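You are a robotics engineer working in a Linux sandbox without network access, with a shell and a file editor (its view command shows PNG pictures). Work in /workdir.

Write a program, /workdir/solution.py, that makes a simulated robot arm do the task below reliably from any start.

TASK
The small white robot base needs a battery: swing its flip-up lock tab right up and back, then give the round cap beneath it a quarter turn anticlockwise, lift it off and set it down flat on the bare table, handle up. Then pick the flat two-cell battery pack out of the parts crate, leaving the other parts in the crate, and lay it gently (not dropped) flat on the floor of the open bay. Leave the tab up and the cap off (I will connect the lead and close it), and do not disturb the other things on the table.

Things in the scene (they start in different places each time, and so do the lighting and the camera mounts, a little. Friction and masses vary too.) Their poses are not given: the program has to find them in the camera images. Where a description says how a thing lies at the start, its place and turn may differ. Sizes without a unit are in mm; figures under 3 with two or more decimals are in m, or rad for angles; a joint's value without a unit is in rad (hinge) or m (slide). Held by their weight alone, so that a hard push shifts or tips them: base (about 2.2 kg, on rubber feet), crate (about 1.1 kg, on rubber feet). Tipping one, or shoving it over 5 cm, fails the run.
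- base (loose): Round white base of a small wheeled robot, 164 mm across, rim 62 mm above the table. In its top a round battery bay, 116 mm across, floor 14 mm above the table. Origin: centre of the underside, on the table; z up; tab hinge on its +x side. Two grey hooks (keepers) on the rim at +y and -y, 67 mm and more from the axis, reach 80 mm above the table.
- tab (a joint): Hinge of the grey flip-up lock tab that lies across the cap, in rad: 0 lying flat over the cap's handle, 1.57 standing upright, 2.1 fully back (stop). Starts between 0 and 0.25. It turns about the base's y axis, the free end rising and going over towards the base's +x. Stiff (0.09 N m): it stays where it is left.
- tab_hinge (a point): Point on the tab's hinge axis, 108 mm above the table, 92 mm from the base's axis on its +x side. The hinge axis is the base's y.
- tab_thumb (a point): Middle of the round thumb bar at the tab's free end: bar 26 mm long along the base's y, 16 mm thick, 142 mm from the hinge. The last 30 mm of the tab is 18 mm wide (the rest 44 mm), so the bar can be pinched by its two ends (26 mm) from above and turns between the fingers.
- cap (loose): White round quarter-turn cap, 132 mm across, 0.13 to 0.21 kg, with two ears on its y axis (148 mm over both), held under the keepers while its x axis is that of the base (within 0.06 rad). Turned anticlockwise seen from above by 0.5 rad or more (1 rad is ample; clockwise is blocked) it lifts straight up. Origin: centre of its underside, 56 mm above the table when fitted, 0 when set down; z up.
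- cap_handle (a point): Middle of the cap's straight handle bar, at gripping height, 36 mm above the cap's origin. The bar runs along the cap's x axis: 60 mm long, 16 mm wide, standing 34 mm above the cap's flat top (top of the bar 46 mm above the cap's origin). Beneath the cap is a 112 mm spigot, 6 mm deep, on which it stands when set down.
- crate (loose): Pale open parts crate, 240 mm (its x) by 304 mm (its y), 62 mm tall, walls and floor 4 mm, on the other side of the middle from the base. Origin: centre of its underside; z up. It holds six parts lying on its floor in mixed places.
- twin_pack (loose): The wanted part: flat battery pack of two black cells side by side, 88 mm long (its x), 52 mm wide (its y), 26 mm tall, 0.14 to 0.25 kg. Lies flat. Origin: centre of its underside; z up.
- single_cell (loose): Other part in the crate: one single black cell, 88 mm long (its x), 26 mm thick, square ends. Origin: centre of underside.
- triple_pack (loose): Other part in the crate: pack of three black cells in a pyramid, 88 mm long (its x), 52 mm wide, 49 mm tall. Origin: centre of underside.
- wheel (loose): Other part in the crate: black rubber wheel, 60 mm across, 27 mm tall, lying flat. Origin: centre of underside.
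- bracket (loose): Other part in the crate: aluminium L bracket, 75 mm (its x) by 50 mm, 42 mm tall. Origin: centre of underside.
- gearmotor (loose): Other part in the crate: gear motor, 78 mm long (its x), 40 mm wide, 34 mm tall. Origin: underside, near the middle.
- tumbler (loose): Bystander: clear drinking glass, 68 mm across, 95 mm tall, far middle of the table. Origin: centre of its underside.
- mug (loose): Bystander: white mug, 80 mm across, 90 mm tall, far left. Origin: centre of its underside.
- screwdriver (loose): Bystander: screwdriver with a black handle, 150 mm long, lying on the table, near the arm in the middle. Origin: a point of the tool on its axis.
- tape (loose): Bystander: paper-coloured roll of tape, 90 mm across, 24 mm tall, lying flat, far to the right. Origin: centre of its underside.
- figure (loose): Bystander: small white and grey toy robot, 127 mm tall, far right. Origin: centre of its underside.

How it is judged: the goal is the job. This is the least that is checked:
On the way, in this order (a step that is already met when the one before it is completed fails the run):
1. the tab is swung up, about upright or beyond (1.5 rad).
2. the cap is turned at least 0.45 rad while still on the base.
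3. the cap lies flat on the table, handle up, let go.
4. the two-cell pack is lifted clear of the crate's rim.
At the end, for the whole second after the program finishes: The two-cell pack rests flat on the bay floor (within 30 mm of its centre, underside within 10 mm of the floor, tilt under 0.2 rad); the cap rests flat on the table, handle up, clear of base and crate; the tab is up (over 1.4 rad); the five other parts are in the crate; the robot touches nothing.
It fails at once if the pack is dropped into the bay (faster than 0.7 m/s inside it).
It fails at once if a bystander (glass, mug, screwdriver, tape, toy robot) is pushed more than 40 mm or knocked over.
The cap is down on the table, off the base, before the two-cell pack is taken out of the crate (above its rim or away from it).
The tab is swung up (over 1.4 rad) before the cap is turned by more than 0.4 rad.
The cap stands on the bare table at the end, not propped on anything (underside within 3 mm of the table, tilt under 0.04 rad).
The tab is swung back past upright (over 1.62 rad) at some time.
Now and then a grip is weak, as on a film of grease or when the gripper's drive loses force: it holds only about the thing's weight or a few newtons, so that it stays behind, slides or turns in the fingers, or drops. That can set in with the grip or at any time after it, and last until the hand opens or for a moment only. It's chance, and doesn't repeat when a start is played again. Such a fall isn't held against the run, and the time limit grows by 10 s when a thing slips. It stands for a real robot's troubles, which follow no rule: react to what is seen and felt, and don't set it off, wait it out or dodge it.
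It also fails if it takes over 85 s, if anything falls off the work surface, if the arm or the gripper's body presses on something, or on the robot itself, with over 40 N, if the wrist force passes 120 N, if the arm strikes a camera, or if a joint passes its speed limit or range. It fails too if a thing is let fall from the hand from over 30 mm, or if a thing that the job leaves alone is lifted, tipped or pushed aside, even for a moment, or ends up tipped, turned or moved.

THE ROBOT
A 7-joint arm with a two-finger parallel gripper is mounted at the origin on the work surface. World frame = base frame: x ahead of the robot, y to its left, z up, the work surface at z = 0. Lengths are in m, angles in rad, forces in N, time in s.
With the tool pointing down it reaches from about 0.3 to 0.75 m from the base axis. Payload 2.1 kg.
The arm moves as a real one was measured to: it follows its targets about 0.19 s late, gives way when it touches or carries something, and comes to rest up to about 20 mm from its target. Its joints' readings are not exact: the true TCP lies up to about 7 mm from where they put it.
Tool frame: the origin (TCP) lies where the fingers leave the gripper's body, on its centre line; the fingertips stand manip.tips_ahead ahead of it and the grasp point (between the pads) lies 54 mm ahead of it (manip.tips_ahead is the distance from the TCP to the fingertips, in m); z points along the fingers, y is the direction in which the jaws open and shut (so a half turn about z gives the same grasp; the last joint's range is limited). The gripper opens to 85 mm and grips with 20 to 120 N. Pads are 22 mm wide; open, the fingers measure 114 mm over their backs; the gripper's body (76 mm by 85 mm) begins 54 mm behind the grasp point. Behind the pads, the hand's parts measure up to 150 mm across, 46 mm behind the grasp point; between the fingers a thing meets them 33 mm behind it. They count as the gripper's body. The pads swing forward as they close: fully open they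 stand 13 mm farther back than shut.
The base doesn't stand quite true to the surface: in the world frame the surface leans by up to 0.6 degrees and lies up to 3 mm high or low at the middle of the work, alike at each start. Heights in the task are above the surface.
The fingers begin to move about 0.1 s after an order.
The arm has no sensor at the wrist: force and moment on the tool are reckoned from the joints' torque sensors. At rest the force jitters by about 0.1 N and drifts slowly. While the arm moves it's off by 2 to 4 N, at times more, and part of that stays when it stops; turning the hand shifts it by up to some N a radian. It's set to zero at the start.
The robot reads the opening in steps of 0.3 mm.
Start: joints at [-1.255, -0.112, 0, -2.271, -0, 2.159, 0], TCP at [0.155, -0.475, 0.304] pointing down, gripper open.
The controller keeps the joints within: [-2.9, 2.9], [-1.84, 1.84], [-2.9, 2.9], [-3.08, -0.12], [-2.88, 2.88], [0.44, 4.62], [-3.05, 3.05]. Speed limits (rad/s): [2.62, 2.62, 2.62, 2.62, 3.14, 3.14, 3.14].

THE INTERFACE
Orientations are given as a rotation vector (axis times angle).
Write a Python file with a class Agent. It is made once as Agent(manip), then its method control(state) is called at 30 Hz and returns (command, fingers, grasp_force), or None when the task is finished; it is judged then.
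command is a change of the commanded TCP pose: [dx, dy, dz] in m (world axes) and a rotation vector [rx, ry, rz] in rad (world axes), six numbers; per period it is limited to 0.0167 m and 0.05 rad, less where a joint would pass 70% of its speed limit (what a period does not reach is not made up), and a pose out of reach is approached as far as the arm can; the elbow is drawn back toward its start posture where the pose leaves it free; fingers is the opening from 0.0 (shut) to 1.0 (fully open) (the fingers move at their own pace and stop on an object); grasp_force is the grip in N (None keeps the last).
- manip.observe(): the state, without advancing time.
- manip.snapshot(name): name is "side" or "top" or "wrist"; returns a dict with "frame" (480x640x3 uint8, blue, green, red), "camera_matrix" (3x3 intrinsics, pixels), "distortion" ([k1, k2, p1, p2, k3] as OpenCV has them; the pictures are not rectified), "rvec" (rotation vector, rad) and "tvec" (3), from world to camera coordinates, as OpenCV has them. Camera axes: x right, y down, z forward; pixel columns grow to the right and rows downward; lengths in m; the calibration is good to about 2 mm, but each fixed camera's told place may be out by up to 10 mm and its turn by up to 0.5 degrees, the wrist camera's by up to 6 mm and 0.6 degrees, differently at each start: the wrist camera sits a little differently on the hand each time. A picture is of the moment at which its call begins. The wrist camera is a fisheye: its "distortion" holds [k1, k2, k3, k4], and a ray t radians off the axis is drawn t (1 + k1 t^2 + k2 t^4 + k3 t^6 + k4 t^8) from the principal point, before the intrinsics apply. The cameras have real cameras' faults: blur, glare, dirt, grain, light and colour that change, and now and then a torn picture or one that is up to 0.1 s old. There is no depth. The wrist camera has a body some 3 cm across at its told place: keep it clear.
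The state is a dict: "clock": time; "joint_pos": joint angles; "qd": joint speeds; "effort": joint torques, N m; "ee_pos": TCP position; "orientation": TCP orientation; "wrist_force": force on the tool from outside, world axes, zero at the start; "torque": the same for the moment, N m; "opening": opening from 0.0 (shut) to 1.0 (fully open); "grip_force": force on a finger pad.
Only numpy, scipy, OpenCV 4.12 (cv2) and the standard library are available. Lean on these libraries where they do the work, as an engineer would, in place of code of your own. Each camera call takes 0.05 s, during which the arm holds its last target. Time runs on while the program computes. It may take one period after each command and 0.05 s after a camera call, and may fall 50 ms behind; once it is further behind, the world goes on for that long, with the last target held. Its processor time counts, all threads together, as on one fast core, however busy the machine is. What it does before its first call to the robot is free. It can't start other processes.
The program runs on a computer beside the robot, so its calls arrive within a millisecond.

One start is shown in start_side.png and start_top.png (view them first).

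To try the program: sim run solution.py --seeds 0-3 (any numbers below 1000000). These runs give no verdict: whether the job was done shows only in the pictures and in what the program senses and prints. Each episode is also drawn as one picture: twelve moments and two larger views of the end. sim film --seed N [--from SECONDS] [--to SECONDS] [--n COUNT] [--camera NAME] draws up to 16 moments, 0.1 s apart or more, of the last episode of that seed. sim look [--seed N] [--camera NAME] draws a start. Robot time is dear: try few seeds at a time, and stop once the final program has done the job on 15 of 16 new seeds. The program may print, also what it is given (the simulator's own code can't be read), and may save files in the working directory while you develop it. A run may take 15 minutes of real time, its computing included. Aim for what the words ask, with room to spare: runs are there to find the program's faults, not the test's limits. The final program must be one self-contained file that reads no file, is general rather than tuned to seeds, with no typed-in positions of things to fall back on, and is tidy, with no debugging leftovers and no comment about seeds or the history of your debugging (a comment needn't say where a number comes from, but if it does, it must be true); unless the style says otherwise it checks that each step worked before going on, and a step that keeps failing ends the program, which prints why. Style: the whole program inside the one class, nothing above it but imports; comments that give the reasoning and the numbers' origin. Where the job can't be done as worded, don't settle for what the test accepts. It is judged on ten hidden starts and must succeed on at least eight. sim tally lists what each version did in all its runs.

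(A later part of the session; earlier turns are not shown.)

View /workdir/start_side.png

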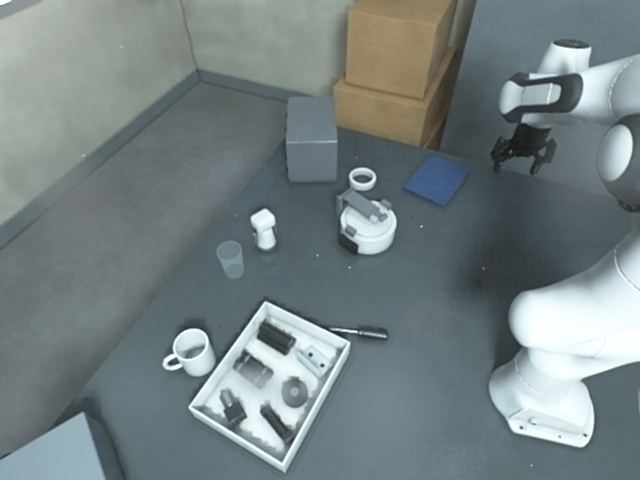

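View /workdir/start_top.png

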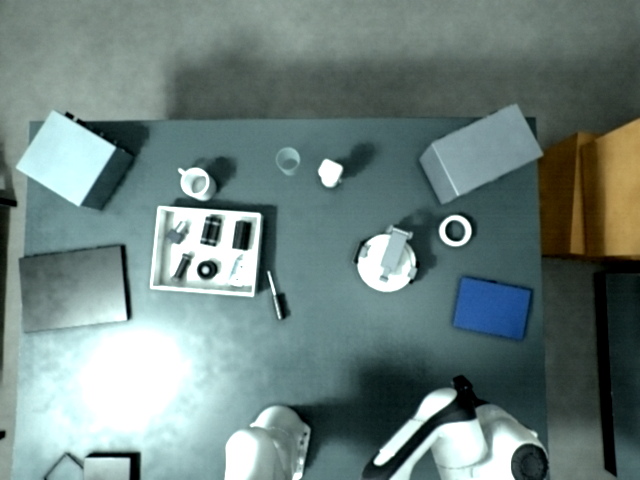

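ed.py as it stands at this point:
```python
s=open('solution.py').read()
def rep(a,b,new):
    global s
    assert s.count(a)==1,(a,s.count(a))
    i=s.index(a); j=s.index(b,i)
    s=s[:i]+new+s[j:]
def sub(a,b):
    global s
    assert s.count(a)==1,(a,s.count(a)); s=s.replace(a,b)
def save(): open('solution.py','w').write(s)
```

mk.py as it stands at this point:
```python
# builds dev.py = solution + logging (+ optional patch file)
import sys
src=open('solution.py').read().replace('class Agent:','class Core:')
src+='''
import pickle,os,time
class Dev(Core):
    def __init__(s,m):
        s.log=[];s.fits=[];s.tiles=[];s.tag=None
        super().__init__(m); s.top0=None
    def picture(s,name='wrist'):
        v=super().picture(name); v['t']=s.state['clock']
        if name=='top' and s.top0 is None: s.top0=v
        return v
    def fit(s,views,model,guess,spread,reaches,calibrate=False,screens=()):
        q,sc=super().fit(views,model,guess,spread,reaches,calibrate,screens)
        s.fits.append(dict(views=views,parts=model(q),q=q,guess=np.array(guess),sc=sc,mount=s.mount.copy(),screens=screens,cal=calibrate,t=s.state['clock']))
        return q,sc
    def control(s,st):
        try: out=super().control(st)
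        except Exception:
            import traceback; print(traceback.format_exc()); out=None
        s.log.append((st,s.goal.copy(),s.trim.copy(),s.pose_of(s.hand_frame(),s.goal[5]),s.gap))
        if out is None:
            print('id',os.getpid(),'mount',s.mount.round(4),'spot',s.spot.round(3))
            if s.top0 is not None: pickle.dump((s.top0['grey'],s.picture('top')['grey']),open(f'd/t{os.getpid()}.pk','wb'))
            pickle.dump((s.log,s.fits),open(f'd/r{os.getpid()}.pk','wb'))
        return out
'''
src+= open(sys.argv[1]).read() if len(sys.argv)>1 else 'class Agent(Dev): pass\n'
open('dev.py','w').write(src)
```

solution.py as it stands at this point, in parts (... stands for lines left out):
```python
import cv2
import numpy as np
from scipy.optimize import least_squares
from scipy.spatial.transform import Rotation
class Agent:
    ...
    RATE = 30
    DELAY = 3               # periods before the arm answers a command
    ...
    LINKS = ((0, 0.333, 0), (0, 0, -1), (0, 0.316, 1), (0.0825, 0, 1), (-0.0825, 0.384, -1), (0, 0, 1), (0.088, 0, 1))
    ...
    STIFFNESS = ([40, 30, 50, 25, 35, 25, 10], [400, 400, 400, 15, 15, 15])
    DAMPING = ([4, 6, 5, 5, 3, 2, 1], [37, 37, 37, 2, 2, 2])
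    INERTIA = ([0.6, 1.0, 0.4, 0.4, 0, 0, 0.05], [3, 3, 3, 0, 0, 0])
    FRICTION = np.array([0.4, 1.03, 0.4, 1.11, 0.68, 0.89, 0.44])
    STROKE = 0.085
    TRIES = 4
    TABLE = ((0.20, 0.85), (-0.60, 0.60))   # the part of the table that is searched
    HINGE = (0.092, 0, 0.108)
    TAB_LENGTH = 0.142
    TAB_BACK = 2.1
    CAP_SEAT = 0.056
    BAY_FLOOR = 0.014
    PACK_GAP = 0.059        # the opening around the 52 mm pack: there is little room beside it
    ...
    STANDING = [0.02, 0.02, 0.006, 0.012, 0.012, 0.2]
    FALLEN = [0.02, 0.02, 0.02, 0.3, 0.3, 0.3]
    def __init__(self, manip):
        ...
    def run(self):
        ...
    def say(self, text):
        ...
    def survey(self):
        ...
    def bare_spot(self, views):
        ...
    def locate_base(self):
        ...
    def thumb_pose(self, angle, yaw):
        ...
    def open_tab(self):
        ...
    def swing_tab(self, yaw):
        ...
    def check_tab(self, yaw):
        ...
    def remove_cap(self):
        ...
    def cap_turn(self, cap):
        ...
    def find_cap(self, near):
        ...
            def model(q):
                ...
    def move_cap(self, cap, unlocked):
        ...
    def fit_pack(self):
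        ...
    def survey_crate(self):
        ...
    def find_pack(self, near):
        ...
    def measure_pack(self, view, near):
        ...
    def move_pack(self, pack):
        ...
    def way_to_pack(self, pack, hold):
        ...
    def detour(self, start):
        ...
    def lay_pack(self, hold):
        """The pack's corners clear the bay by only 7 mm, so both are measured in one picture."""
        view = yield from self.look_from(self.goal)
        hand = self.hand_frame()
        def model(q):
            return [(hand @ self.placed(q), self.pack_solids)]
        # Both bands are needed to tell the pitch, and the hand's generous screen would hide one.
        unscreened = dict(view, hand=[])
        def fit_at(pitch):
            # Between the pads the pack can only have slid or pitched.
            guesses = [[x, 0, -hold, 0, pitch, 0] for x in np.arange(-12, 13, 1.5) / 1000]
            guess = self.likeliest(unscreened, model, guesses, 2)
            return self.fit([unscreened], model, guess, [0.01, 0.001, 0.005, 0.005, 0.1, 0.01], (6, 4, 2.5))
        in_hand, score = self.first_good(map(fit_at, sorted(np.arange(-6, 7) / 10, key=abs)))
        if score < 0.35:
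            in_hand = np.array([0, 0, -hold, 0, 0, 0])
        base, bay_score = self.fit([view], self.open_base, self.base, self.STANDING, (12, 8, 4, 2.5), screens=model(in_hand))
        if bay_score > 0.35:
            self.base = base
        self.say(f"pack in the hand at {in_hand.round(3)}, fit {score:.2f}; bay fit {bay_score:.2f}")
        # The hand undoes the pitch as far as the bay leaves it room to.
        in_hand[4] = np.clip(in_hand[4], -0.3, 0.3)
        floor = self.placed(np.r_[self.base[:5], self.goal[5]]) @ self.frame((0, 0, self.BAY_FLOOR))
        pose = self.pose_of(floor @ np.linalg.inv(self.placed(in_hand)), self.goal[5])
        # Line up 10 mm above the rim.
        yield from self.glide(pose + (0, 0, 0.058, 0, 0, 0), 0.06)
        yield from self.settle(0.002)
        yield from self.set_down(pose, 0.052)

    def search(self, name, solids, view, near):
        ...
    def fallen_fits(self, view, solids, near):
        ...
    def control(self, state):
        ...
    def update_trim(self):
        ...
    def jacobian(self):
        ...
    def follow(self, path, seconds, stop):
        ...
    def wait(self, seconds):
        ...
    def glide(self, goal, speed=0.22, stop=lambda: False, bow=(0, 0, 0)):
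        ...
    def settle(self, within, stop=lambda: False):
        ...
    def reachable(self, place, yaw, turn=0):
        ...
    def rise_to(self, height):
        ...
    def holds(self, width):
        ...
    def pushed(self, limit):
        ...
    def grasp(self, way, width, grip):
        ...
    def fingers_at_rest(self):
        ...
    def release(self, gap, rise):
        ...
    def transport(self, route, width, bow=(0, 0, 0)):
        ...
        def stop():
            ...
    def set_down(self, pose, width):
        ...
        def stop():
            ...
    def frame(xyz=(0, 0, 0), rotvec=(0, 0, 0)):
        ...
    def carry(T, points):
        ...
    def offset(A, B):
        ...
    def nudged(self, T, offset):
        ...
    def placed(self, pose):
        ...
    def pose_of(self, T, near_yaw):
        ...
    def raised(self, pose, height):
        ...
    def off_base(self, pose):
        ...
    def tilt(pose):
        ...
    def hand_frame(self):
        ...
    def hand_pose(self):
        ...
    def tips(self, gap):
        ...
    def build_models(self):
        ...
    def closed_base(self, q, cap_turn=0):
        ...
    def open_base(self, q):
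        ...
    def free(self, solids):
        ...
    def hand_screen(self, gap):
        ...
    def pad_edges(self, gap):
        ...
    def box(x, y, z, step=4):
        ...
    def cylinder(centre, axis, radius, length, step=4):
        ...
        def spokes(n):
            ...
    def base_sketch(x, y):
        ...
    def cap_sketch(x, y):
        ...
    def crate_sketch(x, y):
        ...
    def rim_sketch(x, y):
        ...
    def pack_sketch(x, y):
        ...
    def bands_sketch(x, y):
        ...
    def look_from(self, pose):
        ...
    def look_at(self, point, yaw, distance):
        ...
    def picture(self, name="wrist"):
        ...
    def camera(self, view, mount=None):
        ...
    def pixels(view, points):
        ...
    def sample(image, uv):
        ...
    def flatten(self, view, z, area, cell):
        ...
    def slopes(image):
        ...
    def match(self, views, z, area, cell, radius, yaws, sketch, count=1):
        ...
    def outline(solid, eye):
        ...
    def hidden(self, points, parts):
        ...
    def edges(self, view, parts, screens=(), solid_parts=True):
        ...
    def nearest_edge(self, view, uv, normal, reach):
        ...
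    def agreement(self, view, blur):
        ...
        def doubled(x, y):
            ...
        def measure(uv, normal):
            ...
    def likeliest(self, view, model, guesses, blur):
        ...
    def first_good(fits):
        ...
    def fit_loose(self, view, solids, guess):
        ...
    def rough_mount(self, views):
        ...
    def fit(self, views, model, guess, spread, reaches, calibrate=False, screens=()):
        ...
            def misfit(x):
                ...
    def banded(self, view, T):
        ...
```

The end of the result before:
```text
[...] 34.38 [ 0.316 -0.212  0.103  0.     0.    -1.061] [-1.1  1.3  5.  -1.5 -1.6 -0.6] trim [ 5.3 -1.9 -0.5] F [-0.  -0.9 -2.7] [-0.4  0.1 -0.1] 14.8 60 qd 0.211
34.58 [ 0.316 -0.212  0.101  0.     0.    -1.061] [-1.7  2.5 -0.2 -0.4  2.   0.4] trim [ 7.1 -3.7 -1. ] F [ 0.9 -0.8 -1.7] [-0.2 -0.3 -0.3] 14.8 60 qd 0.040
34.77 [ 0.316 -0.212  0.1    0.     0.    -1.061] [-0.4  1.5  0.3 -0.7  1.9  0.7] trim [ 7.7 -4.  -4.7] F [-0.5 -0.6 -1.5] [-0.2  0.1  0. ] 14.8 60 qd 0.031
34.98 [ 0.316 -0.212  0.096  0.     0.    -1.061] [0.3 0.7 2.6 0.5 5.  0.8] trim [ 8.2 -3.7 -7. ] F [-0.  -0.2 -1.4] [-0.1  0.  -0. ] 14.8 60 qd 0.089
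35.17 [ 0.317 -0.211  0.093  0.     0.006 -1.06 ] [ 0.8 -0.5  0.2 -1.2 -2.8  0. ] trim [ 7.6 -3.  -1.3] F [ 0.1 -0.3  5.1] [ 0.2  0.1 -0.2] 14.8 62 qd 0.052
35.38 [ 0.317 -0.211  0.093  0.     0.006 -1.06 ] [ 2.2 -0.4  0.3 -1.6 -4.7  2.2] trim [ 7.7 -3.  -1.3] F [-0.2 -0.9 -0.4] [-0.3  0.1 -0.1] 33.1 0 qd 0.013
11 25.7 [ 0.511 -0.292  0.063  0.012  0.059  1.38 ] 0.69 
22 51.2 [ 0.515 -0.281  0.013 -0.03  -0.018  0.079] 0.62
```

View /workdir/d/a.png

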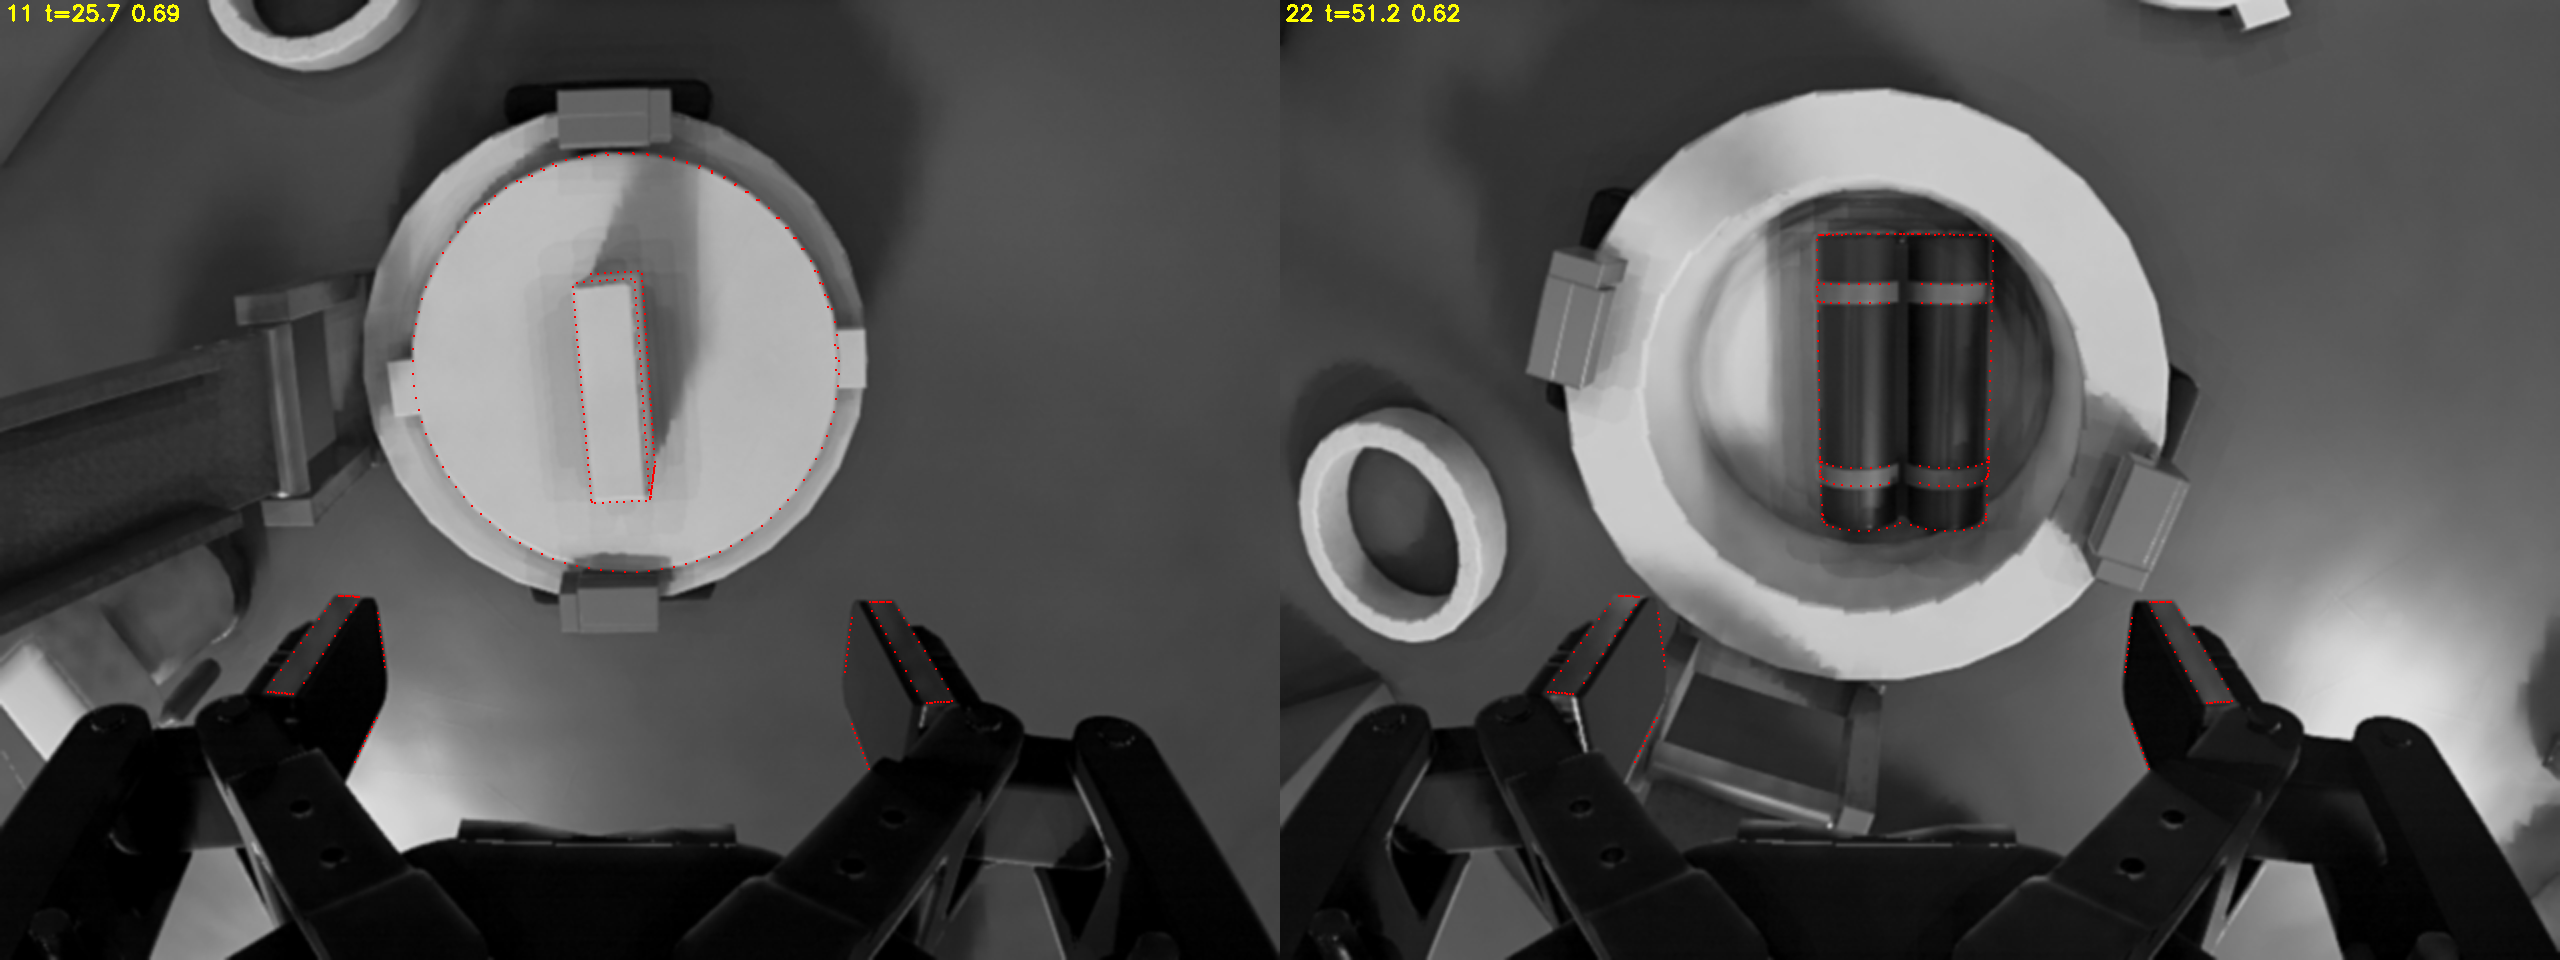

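```bash
cd /workdir && cat > e4.py <<'E'
from ed import *
sub('''            # Between the pads the pack can only have slid or pitched.
            guesses = [[x, 0, -hold, 0, pitch, 0] for x in np.arange(-12, 13, 1.5) / 1000]
''','''            # Between the pads the pack can only have slid, or pitched about its middle, 13 mm up.
            guesses = [self.raised(np.array([x, 0, 0.013 - hold, 0, pitch, 0]), -0.013) for x in np.arange(-9, 10, 1.5) / 1000]
''')
sub('np.arange(-6, 7) / 10','np.arange(-9, 10) / 10')
sub('''        # The hand undoes the pitch as far as the bay leaves it room to.
        in_hand[4] = np.clip(in_hand[4], -0.3, 0.3)
        floor = self.placed(np.r_[self.base[:5], self.goal[5]]) @ self.frame((0, 0, self.BAY_FLOOR))
        pose = self.pose_of(floor @ np.linalg.inv(self.placed(in_hand)), self.goal[5])
''','''        middle = self.raised(in_hand, 0.013)
        if abs(middle[4]) > 0.25:
            # The bay has no room for the hand to lean further. Held lightly, the pack is levelled by the floor.
            middle[4], self.grip = np.clip(middle[4], -0.25, 0.25), 20
        laid = self.placed(np.r_[self.base[:5], self.goal[5]]) @ self.frame((0, 0, self.BAY_FLOOR + 0.013))
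        pose = self.pose_of(laid @ np.linalg.inv(self.placed(middle)), self.goal[5])
''')
save()
E
python3 e4.py && cat > p_pitch.py <<'E'
class Agent(Dev):
    # development only: takes the pack with the hand pitched, so that it sits turned in the fingers
    def way_to_pack(s,pack,hold):
        if hasattr(s,'once'): return super().way_to_pack(pack,hold)
        s.once=1
        T=s.placed(pack)@s.frame((0,0,.015),(0,.5*np.sign(s.crate[0]-pack[0]),0))@s.frame((0,0,hold-.013))
        p=s.pose_of(T,pack[5])
        return [p+(0,0,.075,0,0,0),p+(0,0,.025,0,0,0),p]
    def transport(s,route,width,bow=(0,0,0)):
        if width>.05: route[0][2]+=.015; route[1][2]+=.025
        return (yield from super().transport(route,width,bow))
E
python3 mk.py p_pitch.py && sim run dev.py --seeds 5 | tee out
```

```text
seed 5: ran (47.74 s, 1.31 s of it while the program computed)
  peaks (forces smoothed over 0.04 s; joint_speed as a share of its limit): {'wrist_N': 10.16, 'joint_speed': 0.5}
  printed:
      5.4 s  base at [ 0.516 -0.292  0.001 -0.002 -0.003 -0.238  0.274], fit 0.71
     14.9 s  tab at 2.05 rad, fit 0.63
     16.2 s  cap on the base, turned 0.05 rad, fit 0.68
     21.4 s  turned the cap by 1.57 rad
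     25.2 s  set down [ 0.4 -2.1 -0.3] mm from the plan
     27.3 s  cap at [ 0.316 -0.215  0.003 -0.011  0.025  0.677], fit 0.70
     30.3 s  crate at [ 0.573  0.233  0.004 -0.006 -0.013 -0.121], fit 0.61; pack at [ 0.518  0.235  0.005  0.     0.    -0.12 ], fit 0.79
     31.7 s  pack at [ 0.519  0.235  0.006 -0.001 -0.003 -0.117], fit 0.75
     40.8 s  pack in the hand at [ 0.004 -0.    -0.075 -0.    -0.538  0.001], fit 0.58; bay fit 0.66
     43.9 s  set down [-0.9  1.   9.4] mm from the plan
     46.3 s  pack at [ 0.516 -0.291  0.015 -0.002  0.003  0.547], fit 0.67
     46.3 s  done: tab up, cap on the table, pack in the bay
    id 12716 mount [ 0.0031 -0.0054  0.0011 -0.005  -0.003   0.0085] spot [ 0.316 -0.212]
seed 5 drawn, picture: /workdir/pics/film_57_5.png
1 run
```

```bash
cd /workdir && cat > e5.py <<'E'
from ed import *
rep('        if abs(middle[4]) > 0.25:','        laid = ','''        # The hand undoes the pitch as far as the bay leaves it room; beyond that the pack tips down from one end.
        middle[4] = np.clip(middle[4], -0.25, 0.25)
''')
save()
E
python3 e5.py && python3 - <<'E'
import re,ast
s=open('/workdir/solution.py').read()
for n in sorted(set(re.findall(r'def (\w+)',s))|set(re.findall(r'^    ([A-Z_]+) =',s,re.M))|set(re.findall(r'self\.(\w+)',s))):
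    c=len(re.findall(r'\b'+n+r'\b',s))
    if c<2: print('unused',n)
print([ (i+1,len(l)) for i,l in enumerate(s.split('\n')) if len(l)>120], s.count('\n'))
E
python3 -m pyflakes solution.py 2>&1 | head; sed -n 174,425p solution.py
```

```text
unused __init__
[(75, 122), (169, 122), (272, 124), (367, 127), (373, 125), (410, 123), (411, 121), (708, 126), (956, 121)] 1011
        self.say(f"tab at {q[6]:.2f} rad, fit {score:.2f}")

    def remove_cap(self):
        cap = yield from self.find_cap(self.raised(self.base, self.CAP_SEAT))
        unlocked = self.cap_turn(cap) + np.pi / 2
        for _ in range(self.TRIES):
            left = yield from self.move_cap(cap, unlocked)
            cap = yield from self.find_cap(left)
            # Only the chosen spot is known to be bare: a cap that fell elsewhere is moved again.
            if np.hypot(*(cap[:2] - self.spot)) < 0.02 and self.tilt(cap) < 0.07 and abs(cap[2] - self.base[2]) < 0.008:
                return
        raise RuntimeError("cannot get the cap onto the table")

    def cap_turn(self, cap):
        """How far the cap is turned on the base; the handle looks the same after half a turn."""
        return (cap[5] - self.base[5] + 0.3) % np.pi - 0.3

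    def find_cap(self, near):
        """Measure the cap where it should be; failing that, search for it around there."""
        self.gap = self.STROKE
        seated = self.off_base(near) < 0.01
        yaw = self.reachable(near, self.base[5]) if seated else self.goal[5]
        view = yield from self.look_at(near[:3] + (0, 0, 0.02), yaw, 0.22)
        if seated:
            def model(q):
                return self.closed_base(np.r_[q[:6], self.tab_angle], q[6])
            guesses = [np.r_[self.base, turn] for turn in np.arange(-0.14, 3, 0.07)]
            guess = self.likeliest(view, lambda q: model(q)[3:], guesses, 3)
            q, _ = self.fit([view], model, guess, self.STANDING + [0.1], (8, 4, 2.5))
            cap = self.raised(q[:6], self.CAP_SEAT) + (0, 0, 0, 0, 0, q[6])
            _, score = self.fit([view], self.free(self.cap_solids), cap, self.STANDING, (2.5,))
            if score > 0.35:
                self.base = q[:6]
                self.say(f"cap on the base, turned {q[6]:.2f} rad, fit {score:.2f}")
                return cap
        else:
            cap, score = self.fit([view], self.free(self.cap_solids), near, self.FALLEN, (12, 8, 4, 2.5))
            if score > 0.5:
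                self.say(f"cap at {cap.round(3)}, fit {score:.2f}")
                return cap
        return (yield from self.search("cap", self.cap_solids, view, near))

    def move_cap(self, cap, unlocked):
        """Take the cap, turn it if it is in its seat, and set it down. Returns where it was left."""
        seated = self.off_base(cap) < 0.006 and cap[2] - self.base[2] < self.CAP_SEAT + 0.004
        turn = max(0, unlocked - self.cap_turn(cap)) * seated
        # The fingertips stop 9 mm above the cap's flat top.
        hold = 0.021 + self.tips(0.016)
        pose = self.raised(np.r_[cap[:5], self.reachable(cap, cap[5], turn)], hold)
        self.gap = 0.048
        yield from self.glide(self.raised(pose, 0.035))
        held = yield from self.grasp([pose], 0.016, 60)
        if held and turn > 0.05:
            yield from self.glide(pose + (0, 0, 0, 0, 0, turn), stop=lambda: not self.holds(0.016))
            yield from self.wait(0.15)
            # Still shut to 16 mm, the jaws are square to the handle: the cap has turned with them.
            turned = self.hand_pose()[5] - pose[5]
            held = self.holds(0.016) and turned > turn - 0.3
            self.say(f"turned the cap by {turned:.2f} rad" if held else "the cap did not turn")
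        if held:
            # Its underside passes 25 mm over the keepers, enough even if it slides in the fingers.
            lifted = self.goal + (0, 0, max(0.105 - cap[2], 0.03 + 0.06 * self.tilt(cap)), 0, 0, 0)
            yaw = self.goal[5] - np.clip(self.goal[5], -0.7, 0.7)
            down = np.r_[self.spot, self.base[2] + hold, 0, 0, yaw]
            held = yield from self.transport([lifted, np.r_[self.spot, lifted[2], 0, 0, yaw]], 0.016)
            if held:
                yield from self.set_down(down, 0.016)
        left = self.raised(self.hand_pose(), -hold)
        left[2] = self.base[2] + self.CAP_SEAT * (self.off_base(left) < 0.08)
        yield from self.release(0.048, 0.04)
        return left

    def fit_pack(self):
        pack = yield from self.survey_crate()
        for _ in range(self.TRIES):
            left = yield from self.move_pack(pack)
            pack = yield from self.find_pack(left)
            height = pack[2] - self.base[2] - self.BAY_FLOOR
            if self.off_base(pack) < 0.025 and abs(height) < 0.008 and self.tilt(pack) < 0.15:
                return
        raise RuntimeError("cannot get the pack into the bay")

    def survey_crate(self):
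        """Fit the crate and pick out the two-cell pack in it."""
        self.gap = self.STROKE
        # Glare on the cells can hide the bands; it moves with the camera.
        for shift in ((0.02, 0), (0.05, 0.06), (0.05, -0.06), (-0.02, 0)):
            view = yield from self.look_at(np.r_[self.crate[:2] + shift, 0.03], 0, 0.35)
            area = [(c - 0.05, c + 0.05) for c in self.crate[:2]]
            turns = self.crate[5] + np.arange(-0.15, 0.16, 0.025)
            table = self.base[2]
            _, x, y, yaw = self.match([view], table + 0.062, area, 0.003, 0.195, turns, self.rim_sketch)[0]
            crate, score = self.fit([view], self.free(self.walls), [x, y, table, 0, 0, yaw], self.STANDING, (5, 3, 2.5))
            if score < 0.35:
                continue
            self.crate = crate
            area = [(c - 0.15, c + 0.15) for c in crate[:2]]
            floor = crate[2] + 0.004
            places = self.match([view], floor + 0.024, area, 0.002, 0.055, np.arange(-1.6, 1.55, 0.13), self.pack_sketch, 3)
            pack, pack_score = self.first_good(self.fit_loose(view, self.pack_solids, [x, y, floor, 0, 0, yaw])
                                               for _, x, y, yaw in places)
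            self.say(f"crate at {crate.round(3)}, fit {score:.2f}; pack at {pack.round(3)}, fit {pack_score:.2f}")
            if pack_score > 0.4:
                return pack
        raise RuntimeError("cannot make out the two-cell pack in the crate")

    def find_pack(self, near):
        """Measure the pack where it should be; failing that, search for it around there."""
        self.gap = self.STROKE
        view = yield from self.look_at(near[:3] + (0, 0, 0.02), self.goal[5], 0.22)
        pack, score = self.measure_pack(view, near)
        if score > 0.42:
            return pack
        return (yield from self.search("pack", self.pack_solids, view, near))

    def measure_pack(self, view, near):
        """Refine the pack's pose in a close picture."""
        # Edges alone can lock onto the cells' highlights, so the start comes from dark and light.
        area = [(c - 0.014, c + 0.014) for c in near[:2]]
        turns = near[5] + np.arange(-0.12, 0.13, 0.04)
        places = [self.match([view], near[2] + 0.022, area, 0.0015, 0.055, turns, sketch)[0]
                  for sketch in (self.pack_sketch, self.bands_sketch)]
        guesses = [[x, y, near[2], 0, 0, yaw] for _, x, y, yaw in places] + [near]
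        pack, score = max((self.fit_loose(view, self.pack_solids, guess) for guess in guesses), key=lambda fit: fit[1])
        self.say(f"pack at {pack.round(3)}, fit {score:.2f}")
        return pack, score

    def move_pack(self, pack):
        """Take the pack and lay it in the bay. Returns where it was left."""
        # The fingertips stop 7 mm above its underside, 6 mm below the widest part of the cells.
        hold = 0.007 + self.tips(0.052)
        pack = np.r_[pack[:5], self.reachable(pack, pack[5])]
        self.gap = self.PACK_GAP
        view = yield from self.look_from(self.raised(pack, hold + 0.075))
        seen, score = self.measure_pack(view, pack)
        if score > 0.35:
            pack = seen
        held = yield from self.grasp(self.way_to_pack(pack, hold), 0.052, 60)
        if held:
            # Turned 45 degrees to the base, the knuckles pass beside the keepers.
            turns = self.base[5] + np.pi / 4 * np.array([-3, -1, 1, 3])
            yaw = turns[np.abs(turns - self.goal[5]).argmin()]
            # The pack's underside passes 25 mm over the keepers.
            lifted = self.goal + (0, 0, max(0.105 - pack[2], 0.03 + 0.04 * self.tilt(pack)), 0, 0, 0)
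            bay = np.r_[self.base[:2], lifted[2], 0, 0, yaw]
            held = yield from self.transport([lifted, bay], 0.052, self.detour(lifted))
            if held:
                yield from self.lay_pack(hold)
        left = self.raised(self.hand_pose(), -hold) * (1, 1, 0, 0, 0, 1)
        left[2] = self.base[2] + self.BAY_FLOOR * (self.off_base(left) < 0.06)
        yield from self.release(self.PACK_GAP, 0.07)
        return left

    def way_to_pack(self, pack, hold):
        """The hand's poses from just above the pack to the grasp.

        Felt out on a crate wall: the knuckles stand 32 mm outside the pads and meet the rim with the
        fingertips 38 to 45 mm below it, too soon for a grasp. So next to a wall the hand goes in
        leaning, and its outer finger first slides the pack inward until the knuckle is inside the rim.
        """
        pose = self.raised(pack, hold)
        T = np.linalg.inv(self.placed(self.crate)) @ self.placed(pack)
        place, inside = T[:2, 3], np.array([0.116, 0.148])
        reach = (self.PACK_GAP / 2 + 0.034) * np.abs(T[:2, 1]) + 0.013 * np.abs(T[:2, 0])
        lacking = reach - (inside - np.abs(place))
        wall = lacking.argmax()
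        if (np.abs(place) > inside).any() or T[2, 3] > 0.012 or lacking[wall] <= 0:
            return [self.raised(pose, 0.025), pose]
        outward = np.sign(place[wall])
        shift = -outward * lacking[wall] * self.placed(self.crate)[:3, wall]
        moved = pose + np.r_[shift, 0, 0, 0]
        # Leaning 0.2 rad, the outer fingertip is 17 mm and the inner one 4 mm above the floor.
        lean = 0.2 * outward * np.sign(T[wall, 1])
        leaning = self.pose_of(self.placed(pack) @ self.frame((0, 0, 0.013), (lean, 0, 0))
                               @ self.frame((0, 0, self.tips(self.PACK_GAP) - 0.0015)), pack[5])
        self.say(f"sliding the pack {lacking[wall] * 1000:.0f} mm away from the wall")
        return [self.raised(leaning, 0.025), leaning, self.raised(moved, 0.007), moved]

    def detour(self, start):
        """How far to bow the way to the bay toward the base's -x, around the hinge and the raised tab."""
        T = self.placed(self.base)
        return -T[:3, 0] * np.clip(0.5 * (start[:3] - self.base[:3]) @ T[:3, 0], 0, 0.1)

    def lay_pack(self, hold):
        """The pack's corners clear the bay by only 7 mm, so both are measured in one picture."""
        view = yield from self.look_from(self.goal)
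        hand = self.hand_frame()
        def model(q):
            return [(hand @ self.placed(q), self.pack_solids)]
        # Both bands are needed to tell the pitch, and the hand's generous screen would hide one.
        unscreened = dict(view, hand=[])
        def fit_at(pitch):
            # Between the pads the pack can only have slid, or pitched about its middle, 13 mm up.
            guesses = [self.raised(np.array([x, 0, 0.013 - hold, 0, pitch, 0]), -0.013) for x in np.arange(-9, 10, 1.5) / 1000]
            guess = self.likeliest(unscreened, model, guesses, 2)
            return self.fit([unscreened], model, guess, [0.01, 0.001, 0.005, 0.005, 0.1, 0.01], (6, 4, 2.5))
        in_hand, score = self.first_good(map(fit_at, sorted(np.arange(-9, 10) / 10, key=abs)))
        if score < 0.35:
            in_hand = np.array([0, 0, -hold, 0, 0, 0])
        base, bay_score = self.fit([view], self.open_base, self.base, self.STANDING, (12, 8, 4, 2.5), screens=model(in_hand))
        if bay_score > 0.35:
            self.base = base
        self.say(f"pack in the hand at {in_hand.round(3)}, fit {score:.2f}; bay fit {bay_score:.2f}")
        middle = self.raised(in_hand, 0.013)
        # The hand undoes the pitch as far as the bay leaves it room; beyond that the pack tips down from one end.
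        middle[4] = np.clip(middle[4], -0.25, 0.25)
        laid = self.placed(np.r_[self.base[:5], self.goal[5]]) @ self.frame((0, 0, self.BAY_FLOOR + 0.013))
        pose = self.pose_of(laid @ np.linalg.inv(self.placed(middle)), self.goal[5])
        # Line up 10 mm above the rim.
        yield from self.glide(pose + (0, 0, 0.058, 0, 0, 0), 0.06)
        yield from self.settle(0.002)
        yield from self.set_down(pose, 0.052)

    def search(self, name, solids, view, near):
        """Look for a thing that has slipped: first in the picture at hand, then from higher up."""
        self.say(f"searching for the {name}")
        for shift in (None, (0, 0), (0.03, 0.08), (0.03, -0.08)):
            if shift:
                # From this height the fingertips clear the raised tab.
                yield from self.rise_to(0.32)
                view = yield from self.look_at(np.r_[near[:2] + shift, 0.03], np.clip(self.goal[5], -0.8, 0.8), 0.38)
            pose, score = self.first_good(self.fallen_fits(view, solids, near))
            if score > 0.38:
                # A second picture from right above confirms it, and fixes its height and tilt.
                aim = self.carry(self.placed(pose), (0, 0, 0.02))
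                close = yield from self.look_at(aim, self.reachable(pose, pose[5]), 0.24)
                pose, score = self.fit([view, close], self.free(solids), pose, self.FALLEN, (10, 6, 4, 2.5))
                self.say(f"{name} at {pose.round(3)}, fit {score:.2f}")
                if score > 0.4:
                    return pose
        raise RuntimeError(f"cannot find the {name}")

    def fallen_fits(self, view, solids, near):
        """Fits of the cap or the pack within 0.13 m of near, the likelier ways of lying first."""
        all_round = np.arange(-1.57, 1.5, 0.14)
        # The cap's sketch is round and tells no yaw.
        sketches, top, radius, yaws, turns = (([self.cap_sketch], 0.012, 0.07, [0], all_round) if solids is self.cap_solids
                                              else ([self.pack_sketch, self.bands_sketch], 0.022, 0.055, all_round, [0]))
        area = [(c - 0.13, c + 0.13) for c in near[:2]]
        level = [(0, 0)]
        leaning = [(t * np.cos(a), t * np.sin(a)) for t in (0.2, 0.45) for a in np.arange(8) * np.pi / 4]
        # On the table or the crate's floor, or on top of the base; else propped on something.
        for height, tilts in ((0.002, level), (0.06, level), (0.015, leaning), (0.065, leaning), (0.035, leaning)):
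            z = self.base[2] + height
            for sketch in sketches:
                for _, x, y, yaw in self.match([view], z + top, area, 0.002, radius, yaws, sketch, 2):
                    guesses = [[x, y, z, *tilt, yaw + turn] for tilt in tilts for turn in turns]
                    yield self.fit_loose(view, solids, self.likeliest(view, self.free(solids), guesses, 3))

    # ---------------------------------------------------------------- moving

    def control(self, state):
```

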